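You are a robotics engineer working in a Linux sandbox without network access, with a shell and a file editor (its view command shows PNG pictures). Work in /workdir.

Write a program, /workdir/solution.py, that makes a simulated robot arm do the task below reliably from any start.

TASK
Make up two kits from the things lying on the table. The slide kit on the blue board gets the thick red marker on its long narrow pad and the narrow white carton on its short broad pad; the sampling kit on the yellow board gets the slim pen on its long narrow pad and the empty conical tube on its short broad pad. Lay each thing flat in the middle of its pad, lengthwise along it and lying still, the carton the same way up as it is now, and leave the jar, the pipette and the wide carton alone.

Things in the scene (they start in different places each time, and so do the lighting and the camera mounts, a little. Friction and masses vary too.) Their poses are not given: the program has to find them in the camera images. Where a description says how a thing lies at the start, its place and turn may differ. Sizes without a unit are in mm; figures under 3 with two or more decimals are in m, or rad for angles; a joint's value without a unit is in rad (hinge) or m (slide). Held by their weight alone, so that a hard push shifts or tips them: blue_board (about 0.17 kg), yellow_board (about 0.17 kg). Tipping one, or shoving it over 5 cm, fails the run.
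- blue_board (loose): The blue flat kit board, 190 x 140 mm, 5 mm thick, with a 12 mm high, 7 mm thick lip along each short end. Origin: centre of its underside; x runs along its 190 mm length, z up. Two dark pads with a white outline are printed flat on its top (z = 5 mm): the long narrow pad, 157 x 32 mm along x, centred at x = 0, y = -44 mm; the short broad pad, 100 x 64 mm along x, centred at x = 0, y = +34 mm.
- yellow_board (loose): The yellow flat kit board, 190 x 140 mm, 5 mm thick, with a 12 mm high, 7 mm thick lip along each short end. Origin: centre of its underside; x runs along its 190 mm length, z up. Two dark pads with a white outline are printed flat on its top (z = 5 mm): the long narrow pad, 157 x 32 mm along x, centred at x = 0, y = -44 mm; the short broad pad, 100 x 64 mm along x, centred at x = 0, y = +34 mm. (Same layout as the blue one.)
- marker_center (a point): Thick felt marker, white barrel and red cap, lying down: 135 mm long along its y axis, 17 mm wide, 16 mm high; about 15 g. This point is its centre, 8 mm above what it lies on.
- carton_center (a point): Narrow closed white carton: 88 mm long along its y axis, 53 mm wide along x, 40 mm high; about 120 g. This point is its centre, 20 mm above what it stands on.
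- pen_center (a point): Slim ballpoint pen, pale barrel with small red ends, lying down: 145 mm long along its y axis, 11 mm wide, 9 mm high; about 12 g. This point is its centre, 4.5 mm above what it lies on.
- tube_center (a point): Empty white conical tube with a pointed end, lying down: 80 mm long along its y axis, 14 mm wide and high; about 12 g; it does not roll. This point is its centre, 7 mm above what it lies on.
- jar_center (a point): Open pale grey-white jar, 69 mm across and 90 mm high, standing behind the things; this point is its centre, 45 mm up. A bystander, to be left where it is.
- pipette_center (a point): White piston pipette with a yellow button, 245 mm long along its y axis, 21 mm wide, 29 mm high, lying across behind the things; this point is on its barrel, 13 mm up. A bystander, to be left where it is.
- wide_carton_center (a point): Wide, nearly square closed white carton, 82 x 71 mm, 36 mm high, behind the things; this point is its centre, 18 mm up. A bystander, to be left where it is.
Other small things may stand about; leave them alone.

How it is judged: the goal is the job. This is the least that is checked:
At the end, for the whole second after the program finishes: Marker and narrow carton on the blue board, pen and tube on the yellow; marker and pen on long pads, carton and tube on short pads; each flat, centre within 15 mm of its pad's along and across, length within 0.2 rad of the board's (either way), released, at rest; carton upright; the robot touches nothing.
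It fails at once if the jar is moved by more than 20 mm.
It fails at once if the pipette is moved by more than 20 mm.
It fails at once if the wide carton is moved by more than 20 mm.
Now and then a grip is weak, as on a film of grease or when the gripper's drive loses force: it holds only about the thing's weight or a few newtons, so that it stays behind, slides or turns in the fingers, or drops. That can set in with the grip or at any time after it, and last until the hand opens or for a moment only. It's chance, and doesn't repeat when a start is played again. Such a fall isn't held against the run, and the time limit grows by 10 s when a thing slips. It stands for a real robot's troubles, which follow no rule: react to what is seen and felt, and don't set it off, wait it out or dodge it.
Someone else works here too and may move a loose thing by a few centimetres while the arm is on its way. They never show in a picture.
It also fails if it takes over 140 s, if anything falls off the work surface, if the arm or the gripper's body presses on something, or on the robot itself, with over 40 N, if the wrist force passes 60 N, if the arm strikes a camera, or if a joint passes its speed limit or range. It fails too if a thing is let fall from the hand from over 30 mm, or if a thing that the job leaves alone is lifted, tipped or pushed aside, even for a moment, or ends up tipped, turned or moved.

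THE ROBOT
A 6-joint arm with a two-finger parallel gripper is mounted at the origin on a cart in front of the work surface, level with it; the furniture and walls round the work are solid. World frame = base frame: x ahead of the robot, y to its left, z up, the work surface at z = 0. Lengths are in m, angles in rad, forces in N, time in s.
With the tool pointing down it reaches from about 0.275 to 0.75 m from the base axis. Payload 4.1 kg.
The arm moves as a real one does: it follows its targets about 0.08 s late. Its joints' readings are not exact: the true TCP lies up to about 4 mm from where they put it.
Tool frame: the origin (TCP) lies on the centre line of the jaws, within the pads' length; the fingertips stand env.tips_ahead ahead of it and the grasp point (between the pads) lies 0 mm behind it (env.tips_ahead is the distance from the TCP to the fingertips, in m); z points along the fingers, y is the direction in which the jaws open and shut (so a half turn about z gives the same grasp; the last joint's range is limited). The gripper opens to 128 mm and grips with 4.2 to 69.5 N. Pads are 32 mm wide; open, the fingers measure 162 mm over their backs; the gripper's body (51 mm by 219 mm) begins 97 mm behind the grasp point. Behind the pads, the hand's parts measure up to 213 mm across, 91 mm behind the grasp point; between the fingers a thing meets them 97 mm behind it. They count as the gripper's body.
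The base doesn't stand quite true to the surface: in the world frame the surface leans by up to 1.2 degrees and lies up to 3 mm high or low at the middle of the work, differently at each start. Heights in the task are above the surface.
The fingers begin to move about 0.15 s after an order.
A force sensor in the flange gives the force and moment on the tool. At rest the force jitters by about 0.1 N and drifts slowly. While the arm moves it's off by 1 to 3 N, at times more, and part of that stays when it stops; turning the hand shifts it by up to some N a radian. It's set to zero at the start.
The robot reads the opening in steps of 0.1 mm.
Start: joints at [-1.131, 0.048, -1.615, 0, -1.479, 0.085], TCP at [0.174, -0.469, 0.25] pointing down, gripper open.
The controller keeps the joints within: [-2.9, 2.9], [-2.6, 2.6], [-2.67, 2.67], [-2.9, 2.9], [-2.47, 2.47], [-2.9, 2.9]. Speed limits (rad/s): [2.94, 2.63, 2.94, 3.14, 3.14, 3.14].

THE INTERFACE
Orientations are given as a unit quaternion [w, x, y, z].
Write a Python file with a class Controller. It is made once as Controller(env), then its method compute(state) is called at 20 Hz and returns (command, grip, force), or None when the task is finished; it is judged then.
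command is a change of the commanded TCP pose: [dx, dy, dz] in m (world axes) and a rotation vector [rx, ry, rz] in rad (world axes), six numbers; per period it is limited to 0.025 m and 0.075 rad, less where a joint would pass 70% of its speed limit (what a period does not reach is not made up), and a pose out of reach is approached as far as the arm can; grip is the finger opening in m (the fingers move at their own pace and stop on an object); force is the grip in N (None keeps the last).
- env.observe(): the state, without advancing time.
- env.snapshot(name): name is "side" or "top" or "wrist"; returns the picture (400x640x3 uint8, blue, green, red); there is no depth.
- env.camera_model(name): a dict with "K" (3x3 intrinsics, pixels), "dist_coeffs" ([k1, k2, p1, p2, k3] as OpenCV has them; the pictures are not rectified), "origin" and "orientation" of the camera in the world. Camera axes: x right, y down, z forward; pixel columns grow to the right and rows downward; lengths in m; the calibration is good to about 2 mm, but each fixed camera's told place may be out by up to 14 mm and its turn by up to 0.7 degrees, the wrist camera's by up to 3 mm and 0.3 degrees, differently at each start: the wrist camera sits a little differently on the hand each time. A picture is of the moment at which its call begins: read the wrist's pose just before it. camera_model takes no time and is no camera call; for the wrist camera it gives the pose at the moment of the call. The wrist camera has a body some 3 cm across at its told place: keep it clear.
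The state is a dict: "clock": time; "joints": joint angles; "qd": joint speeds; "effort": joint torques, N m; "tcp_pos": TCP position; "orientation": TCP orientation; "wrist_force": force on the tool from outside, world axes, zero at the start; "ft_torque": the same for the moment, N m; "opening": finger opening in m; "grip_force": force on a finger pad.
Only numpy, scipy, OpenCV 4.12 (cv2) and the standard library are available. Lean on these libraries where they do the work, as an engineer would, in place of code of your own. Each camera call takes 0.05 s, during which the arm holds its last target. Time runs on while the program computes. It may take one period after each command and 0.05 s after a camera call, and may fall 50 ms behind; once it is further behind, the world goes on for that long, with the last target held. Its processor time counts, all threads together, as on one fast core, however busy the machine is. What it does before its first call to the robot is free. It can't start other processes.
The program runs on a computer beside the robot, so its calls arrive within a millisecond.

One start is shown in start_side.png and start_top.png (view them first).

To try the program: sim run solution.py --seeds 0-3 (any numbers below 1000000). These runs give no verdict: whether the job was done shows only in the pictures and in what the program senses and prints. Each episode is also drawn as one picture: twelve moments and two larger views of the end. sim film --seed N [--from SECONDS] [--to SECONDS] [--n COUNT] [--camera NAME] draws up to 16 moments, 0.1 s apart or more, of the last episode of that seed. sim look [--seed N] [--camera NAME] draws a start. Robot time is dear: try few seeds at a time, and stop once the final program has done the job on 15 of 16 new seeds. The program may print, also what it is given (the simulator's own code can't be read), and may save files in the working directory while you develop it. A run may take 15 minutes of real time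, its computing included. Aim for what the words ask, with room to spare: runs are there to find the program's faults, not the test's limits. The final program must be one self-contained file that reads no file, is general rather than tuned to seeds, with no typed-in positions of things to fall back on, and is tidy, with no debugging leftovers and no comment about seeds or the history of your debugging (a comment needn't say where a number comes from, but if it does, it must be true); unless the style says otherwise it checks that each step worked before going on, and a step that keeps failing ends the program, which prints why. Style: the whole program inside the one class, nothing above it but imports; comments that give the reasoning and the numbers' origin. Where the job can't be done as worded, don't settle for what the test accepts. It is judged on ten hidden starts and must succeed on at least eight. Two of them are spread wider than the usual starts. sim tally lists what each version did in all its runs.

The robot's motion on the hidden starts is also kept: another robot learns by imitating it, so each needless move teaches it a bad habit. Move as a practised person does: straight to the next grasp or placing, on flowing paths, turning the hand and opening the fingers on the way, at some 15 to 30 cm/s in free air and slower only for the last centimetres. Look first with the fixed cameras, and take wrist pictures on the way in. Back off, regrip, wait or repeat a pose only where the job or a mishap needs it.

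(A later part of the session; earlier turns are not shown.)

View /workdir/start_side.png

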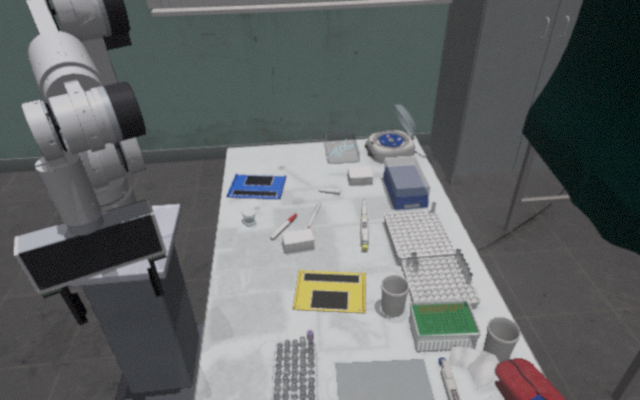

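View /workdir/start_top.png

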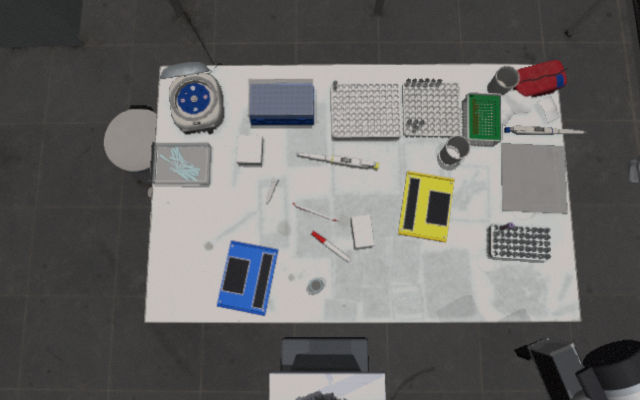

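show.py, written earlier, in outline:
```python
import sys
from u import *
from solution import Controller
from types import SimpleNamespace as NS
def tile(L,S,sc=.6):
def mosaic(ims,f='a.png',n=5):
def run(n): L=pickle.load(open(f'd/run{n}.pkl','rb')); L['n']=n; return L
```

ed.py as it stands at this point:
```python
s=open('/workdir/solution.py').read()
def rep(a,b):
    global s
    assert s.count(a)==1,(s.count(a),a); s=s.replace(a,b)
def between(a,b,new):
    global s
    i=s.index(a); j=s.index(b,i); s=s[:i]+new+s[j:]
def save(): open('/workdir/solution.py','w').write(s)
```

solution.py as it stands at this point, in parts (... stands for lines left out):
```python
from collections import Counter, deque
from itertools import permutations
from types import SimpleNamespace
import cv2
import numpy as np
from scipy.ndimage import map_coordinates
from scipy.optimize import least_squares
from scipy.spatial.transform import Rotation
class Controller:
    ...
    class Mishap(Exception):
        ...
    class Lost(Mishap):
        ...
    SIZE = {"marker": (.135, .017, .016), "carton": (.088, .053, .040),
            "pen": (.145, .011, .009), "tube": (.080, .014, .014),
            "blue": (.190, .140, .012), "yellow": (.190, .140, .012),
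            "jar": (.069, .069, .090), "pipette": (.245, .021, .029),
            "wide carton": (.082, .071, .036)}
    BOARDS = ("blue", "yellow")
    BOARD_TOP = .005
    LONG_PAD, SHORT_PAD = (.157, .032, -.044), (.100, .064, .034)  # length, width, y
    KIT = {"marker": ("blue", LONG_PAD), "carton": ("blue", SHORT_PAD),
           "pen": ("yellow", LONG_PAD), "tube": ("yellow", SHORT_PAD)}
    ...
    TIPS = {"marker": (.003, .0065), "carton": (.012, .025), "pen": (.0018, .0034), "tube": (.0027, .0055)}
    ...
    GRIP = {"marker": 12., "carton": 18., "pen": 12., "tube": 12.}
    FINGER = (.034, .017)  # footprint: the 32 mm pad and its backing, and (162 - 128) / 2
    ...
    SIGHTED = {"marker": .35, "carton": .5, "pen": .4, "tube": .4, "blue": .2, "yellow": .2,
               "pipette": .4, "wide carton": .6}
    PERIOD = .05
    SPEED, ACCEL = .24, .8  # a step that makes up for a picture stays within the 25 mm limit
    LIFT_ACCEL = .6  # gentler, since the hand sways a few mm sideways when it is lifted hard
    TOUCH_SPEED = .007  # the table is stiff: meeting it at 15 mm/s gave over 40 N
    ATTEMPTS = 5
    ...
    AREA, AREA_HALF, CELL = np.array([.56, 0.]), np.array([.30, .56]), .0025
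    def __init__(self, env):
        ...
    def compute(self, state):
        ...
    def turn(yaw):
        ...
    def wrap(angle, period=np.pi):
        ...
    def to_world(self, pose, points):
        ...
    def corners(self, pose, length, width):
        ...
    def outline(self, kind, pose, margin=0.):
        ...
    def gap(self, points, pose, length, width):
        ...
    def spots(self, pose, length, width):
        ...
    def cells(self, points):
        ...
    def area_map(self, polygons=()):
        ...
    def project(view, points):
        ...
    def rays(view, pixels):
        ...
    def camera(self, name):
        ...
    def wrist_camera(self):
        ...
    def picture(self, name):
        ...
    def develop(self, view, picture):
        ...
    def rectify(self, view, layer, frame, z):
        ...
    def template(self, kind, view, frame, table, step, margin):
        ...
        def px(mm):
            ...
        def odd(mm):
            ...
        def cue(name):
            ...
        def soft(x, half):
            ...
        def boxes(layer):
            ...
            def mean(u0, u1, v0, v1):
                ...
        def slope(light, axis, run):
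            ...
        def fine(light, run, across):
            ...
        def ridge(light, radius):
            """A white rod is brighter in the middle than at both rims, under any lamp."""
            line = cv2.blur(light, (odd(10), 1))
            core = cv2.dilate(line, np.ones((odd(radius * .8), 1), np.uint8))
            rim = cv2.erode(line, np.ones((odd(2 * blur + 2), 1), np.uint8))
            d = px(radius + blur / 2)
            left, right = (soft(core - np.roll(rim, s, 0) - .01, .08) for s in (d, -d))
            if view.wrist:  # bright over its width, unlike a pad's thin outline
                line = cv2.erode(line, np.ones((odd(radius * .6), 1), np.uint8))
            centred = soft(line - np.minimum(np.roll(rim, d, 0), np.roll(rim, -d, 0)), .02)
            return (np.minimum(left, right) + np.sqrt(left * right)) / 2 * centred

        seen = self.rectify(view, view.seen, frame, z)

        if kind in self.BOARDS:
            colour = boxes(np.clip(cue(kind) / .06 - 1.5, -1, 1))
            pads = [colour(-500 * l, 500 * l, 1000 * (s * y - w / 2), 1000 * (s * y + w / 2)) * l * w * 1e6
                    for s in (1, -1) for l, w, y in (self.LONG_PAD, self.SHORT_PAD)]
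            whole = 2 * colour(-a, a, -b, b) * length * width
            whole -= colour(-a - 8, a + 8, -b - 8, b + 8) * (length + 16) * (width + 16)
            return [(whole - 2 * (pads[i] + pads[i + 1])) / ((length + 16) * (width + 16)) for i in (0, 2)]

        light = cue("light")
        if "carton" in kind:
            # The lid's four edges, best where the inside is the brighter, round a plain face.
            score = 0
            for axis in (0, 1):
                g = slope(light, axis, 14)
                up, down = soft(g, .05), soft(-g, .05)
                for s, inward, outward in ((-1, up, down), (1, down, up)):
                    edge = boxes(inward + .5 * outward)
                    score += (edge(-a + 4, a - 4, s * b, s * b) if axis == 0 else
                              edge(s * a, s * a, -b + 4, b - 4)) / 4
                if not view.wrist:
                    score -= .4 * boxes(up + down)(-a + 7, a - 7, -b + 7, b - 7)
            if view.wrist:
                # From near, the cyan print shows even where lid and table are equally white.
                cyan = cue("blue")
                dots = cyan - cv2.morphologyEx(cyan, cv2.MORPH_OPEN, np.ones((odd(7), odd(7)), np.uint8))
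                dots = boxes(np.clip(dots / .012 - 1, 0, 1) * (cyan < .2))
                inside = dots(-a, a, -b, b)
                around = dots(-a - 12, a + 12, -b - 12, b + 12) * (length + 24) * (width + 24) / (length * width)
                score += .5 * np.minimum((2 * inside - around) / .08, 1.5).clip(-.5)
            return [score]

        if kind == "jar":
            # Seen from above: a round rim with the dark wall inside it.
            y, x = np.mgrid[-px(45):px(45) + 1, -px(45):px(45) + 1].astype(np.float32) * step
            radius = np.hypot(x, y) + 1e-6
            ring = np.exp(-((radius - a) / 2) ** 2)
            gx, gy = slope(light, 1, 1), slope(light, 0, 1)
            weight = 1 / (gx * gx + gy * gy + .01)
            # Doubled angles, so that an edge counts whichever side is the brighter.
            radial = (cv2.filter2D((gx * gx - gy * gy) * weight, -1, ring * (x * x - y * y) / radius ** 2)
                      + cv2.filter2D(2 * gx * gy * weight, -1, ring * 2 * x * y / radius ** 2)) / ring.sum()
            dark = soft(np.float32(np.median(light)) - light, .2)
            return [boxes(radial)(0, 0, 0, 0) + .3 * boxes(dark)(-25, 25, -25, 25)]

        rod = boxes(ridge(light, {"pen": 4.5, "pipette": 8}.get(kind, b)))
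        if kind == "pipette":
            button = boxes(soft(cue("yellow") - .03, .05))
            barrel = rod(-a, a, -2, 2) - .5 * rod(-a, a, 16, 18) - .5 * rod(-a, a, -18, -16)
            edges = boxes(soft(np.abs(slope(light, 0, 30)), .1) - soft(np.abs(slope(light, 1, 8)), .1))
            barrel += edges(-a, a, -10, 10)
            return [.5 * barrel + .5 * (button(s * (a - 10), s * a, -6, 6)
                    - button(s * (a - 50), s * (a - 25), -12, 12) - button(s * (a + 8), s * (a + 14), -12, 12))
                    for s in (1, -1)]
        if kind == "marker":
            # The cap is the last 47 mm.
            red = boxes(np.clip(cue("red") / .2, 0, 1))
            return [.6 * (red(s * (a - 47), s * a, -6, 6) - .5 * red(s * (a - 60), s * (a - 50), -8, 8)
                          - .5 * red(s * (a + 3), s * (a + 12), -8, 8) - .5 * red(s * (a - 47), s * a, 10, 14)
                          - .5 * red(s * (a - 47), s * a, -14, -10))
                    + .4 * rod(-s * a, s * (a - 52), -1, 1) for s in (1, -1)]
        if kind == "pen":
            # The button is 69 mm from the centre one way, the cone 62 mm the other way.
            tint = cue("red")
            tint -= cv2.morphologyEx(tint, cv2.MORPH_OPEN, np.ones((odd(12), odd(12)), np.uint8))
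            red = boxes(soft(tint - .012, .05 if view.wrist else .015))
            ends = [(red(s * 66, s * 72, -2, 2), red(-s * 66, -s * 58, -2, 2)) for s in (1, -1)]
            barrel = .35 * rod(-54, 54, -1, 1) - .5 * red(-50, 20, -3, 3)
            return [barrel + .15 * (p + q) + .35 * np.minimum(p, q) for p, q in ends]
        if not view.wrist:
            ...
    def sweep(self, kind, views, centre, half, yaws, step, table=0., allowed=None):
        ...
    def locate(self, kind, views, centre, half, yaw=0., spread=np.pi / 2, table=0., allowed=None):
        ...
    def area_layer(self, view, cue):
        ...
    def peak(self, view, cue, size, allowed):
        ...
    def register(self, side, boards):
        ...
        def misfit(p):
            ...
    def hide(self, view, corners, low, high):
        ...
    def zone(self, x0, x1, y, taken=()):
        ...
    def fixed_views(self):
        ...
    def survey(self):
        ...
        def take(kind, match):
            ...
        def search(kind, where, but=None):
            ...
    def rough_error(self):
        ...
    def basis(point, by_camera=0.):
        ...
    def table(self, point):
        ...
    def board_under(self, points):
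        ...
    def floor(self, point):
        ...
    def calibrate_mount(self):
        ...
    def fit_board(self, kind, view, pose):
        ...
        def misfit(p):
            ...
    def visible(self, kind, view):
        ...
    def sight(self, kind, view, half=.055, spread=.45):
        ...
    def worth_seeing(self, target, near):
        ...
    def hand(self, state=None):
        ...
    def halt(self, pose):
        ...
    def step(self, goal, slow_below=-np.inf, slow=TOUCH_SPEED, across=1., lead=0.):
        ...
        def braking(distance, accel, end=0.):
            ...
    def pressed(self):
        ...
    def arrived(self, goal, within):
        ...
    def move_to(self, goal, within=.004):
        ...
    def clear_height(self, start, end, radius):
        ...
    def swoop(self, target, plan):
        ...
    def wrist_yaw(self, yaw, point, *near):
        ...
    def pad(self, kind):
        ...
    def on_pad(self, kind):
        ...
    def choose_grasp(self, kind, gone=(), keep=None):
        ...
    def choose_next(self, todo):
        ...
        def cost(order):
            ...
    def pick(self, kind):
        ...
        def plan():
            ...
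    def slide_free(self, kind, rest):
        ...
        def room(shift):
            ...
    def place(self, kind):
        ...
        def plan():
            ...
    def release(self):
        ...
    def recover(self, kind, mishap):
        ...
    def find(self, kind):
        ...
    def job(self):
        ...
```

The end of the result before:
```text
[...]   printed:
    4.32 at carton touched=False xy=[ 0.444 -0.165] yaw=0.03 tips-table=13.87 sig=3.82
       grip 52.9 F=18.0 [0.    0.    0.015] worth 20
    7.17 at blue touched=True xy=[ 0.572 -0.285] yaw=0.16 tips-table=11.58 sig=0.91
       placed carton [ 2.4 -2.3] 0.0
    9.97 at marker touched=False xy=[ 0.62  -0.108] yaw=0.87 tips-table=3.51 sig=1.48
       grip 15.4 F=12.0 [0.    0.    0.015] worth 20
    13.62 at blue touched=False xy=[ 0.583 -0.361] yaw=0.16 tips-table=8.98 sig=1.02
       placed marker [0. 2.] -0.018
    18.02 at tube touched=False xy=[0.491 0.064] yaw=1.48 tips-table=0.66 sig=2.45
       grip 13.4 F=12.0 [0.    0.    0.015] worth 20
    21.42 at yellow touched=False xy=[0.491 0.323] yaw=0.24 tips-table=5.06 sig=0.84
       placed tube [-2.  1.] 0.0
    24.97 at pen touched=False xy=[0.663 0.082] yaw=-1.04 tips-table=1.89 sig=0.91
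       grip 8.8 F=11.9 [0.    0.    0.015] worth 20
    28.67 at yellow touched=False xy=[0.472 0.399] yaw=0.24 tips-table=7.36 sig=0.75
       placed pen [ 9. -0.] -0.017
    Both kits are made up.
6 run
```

```bash
cd /workdir; cat > crops.py <<'E'
from show import *
c.undistort={}
def view(L,S):
    t,m,p=L['pics'][S['i']]; v=NS(**m); c.develop(v,p); v.seen=np.unpackbits(S['seen']).reshape(400,640).astype(np.float32); v.img=cv2.undistort(p,v.K,v.dist); return v
def crop(L,S,redo=True):
    v=view(L,S); k=S['kind']; sc,p=c.locate(k,[v],*S['args']) if redo else (S['score'],S['raw'])
    ax=c.turn(p[2]); fr=np.column_stack([ax*.0005,p[:2]-ax@[.095,.018]]),(380,72)
    im=c.rectify(v,v.img,fr,S['z']+c.SIZE[k][2]/2); im=np.clip(im*(200/np.percentile(im,97)),0,255).astype(np.uint8)
    for s in(1,-1): x=int(190+s*c.SIZE[k][0]*1000); cv2.line(im,(x,0),(x,14),(0,255,0),1);cv2.line(im,(x,58),(x,72),(0,255,0),1)
    cv2.putText(im,f"{L['n']} {S['t']:.1f} {sc:.2f}",(100,11),0,.4,(0,255,255)); return im
if __name__=='__main__':
  for k,f in(('pen','a.png'),('tube','b.png')):
    mosaic([crop(L,S) for L in map(run,sys.argv[1:]) for S in L['sights'] if S['kind']==k][:90],f)
E
python3 crops.py 1 2 3 4 5 6 7 8 9
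```

View /workdir/a.png

View /workdir/b.png

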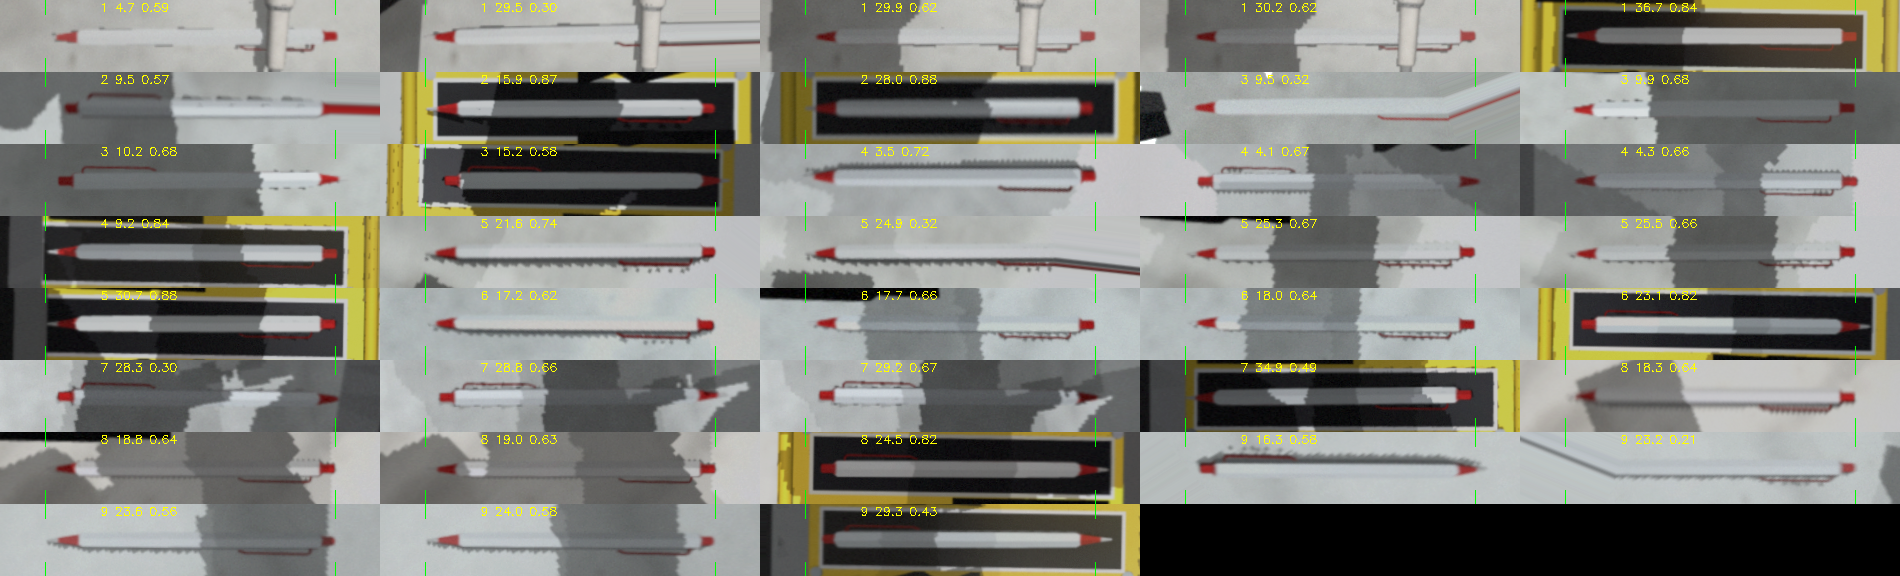

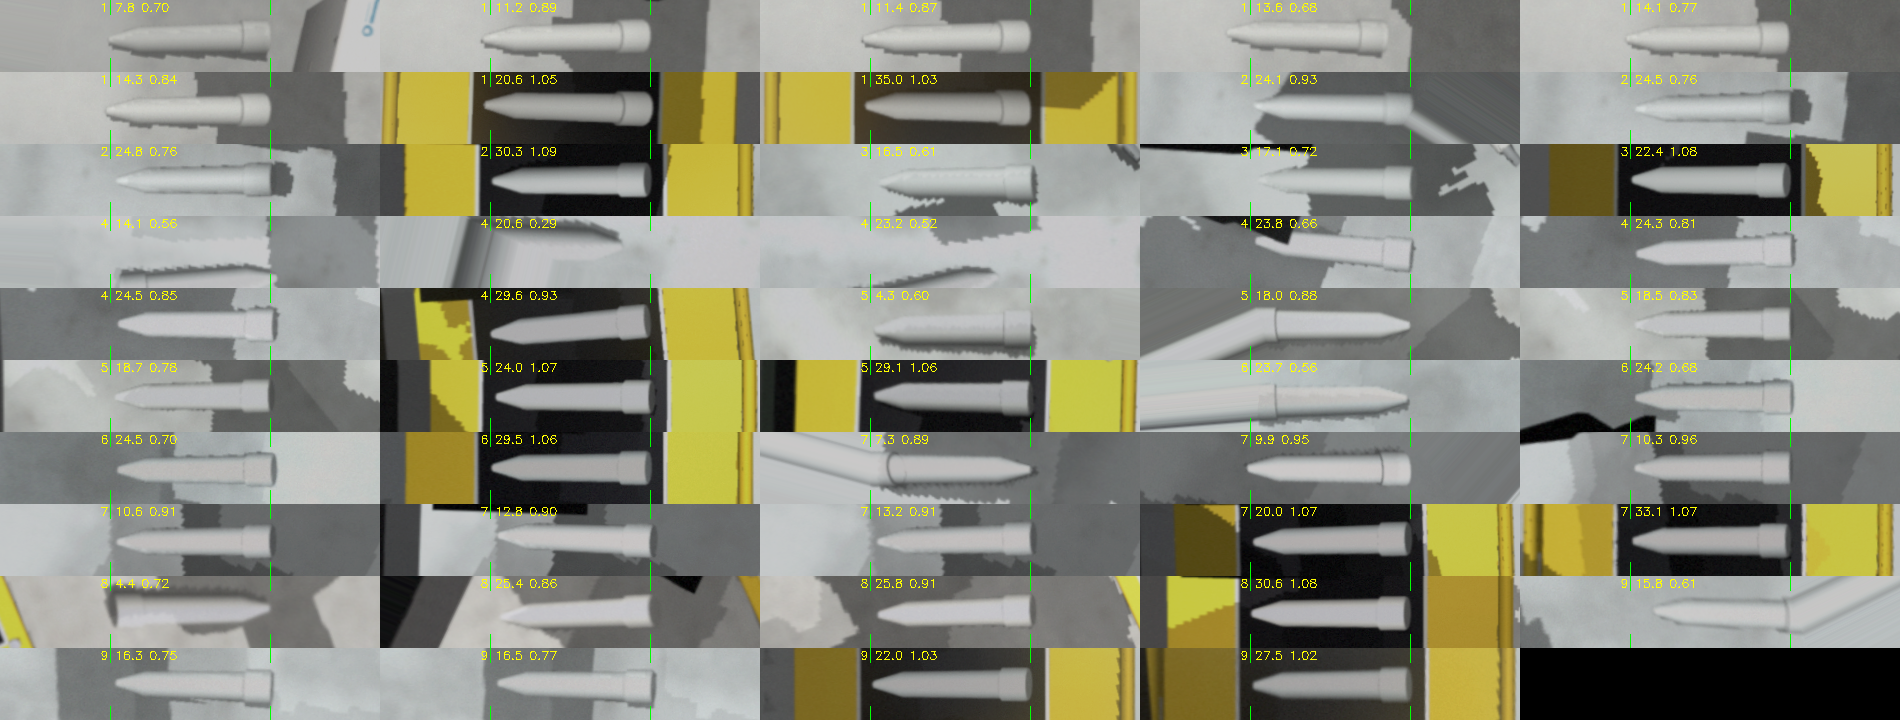

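```bash
cd /workdir; python3 - <<'E'
from ed import *
between('            ends = [(red(s * 66','        if not view.wrist:\n            # From afar a rim','''            barrel = .35 * rod(-54, 54, -1, 1) - .5 * red(-50, 50, -2, 2)
            scores = []
            for s in (1, -1):
                button, cone = red(s * 66, s * 72, -2, 2), red(-s * 66, -s * 58, -2, 2)
                # The thin red clip beside the button's end tells the two ends apart.
                clip = np.maximum(red(s * 26, s * 54, 5, 8), red(s * 26, s * 54, -8, -5))
                scores.append(barrel + .15 * (button + cone) + .35 * np.minimum(button, cone) + .4 * clip.clip(0, .25))
            return scores
''')
save()
E
python3 crops.py 1 2 3 4 5 6 7 8 9
```

View /workdir/a.png

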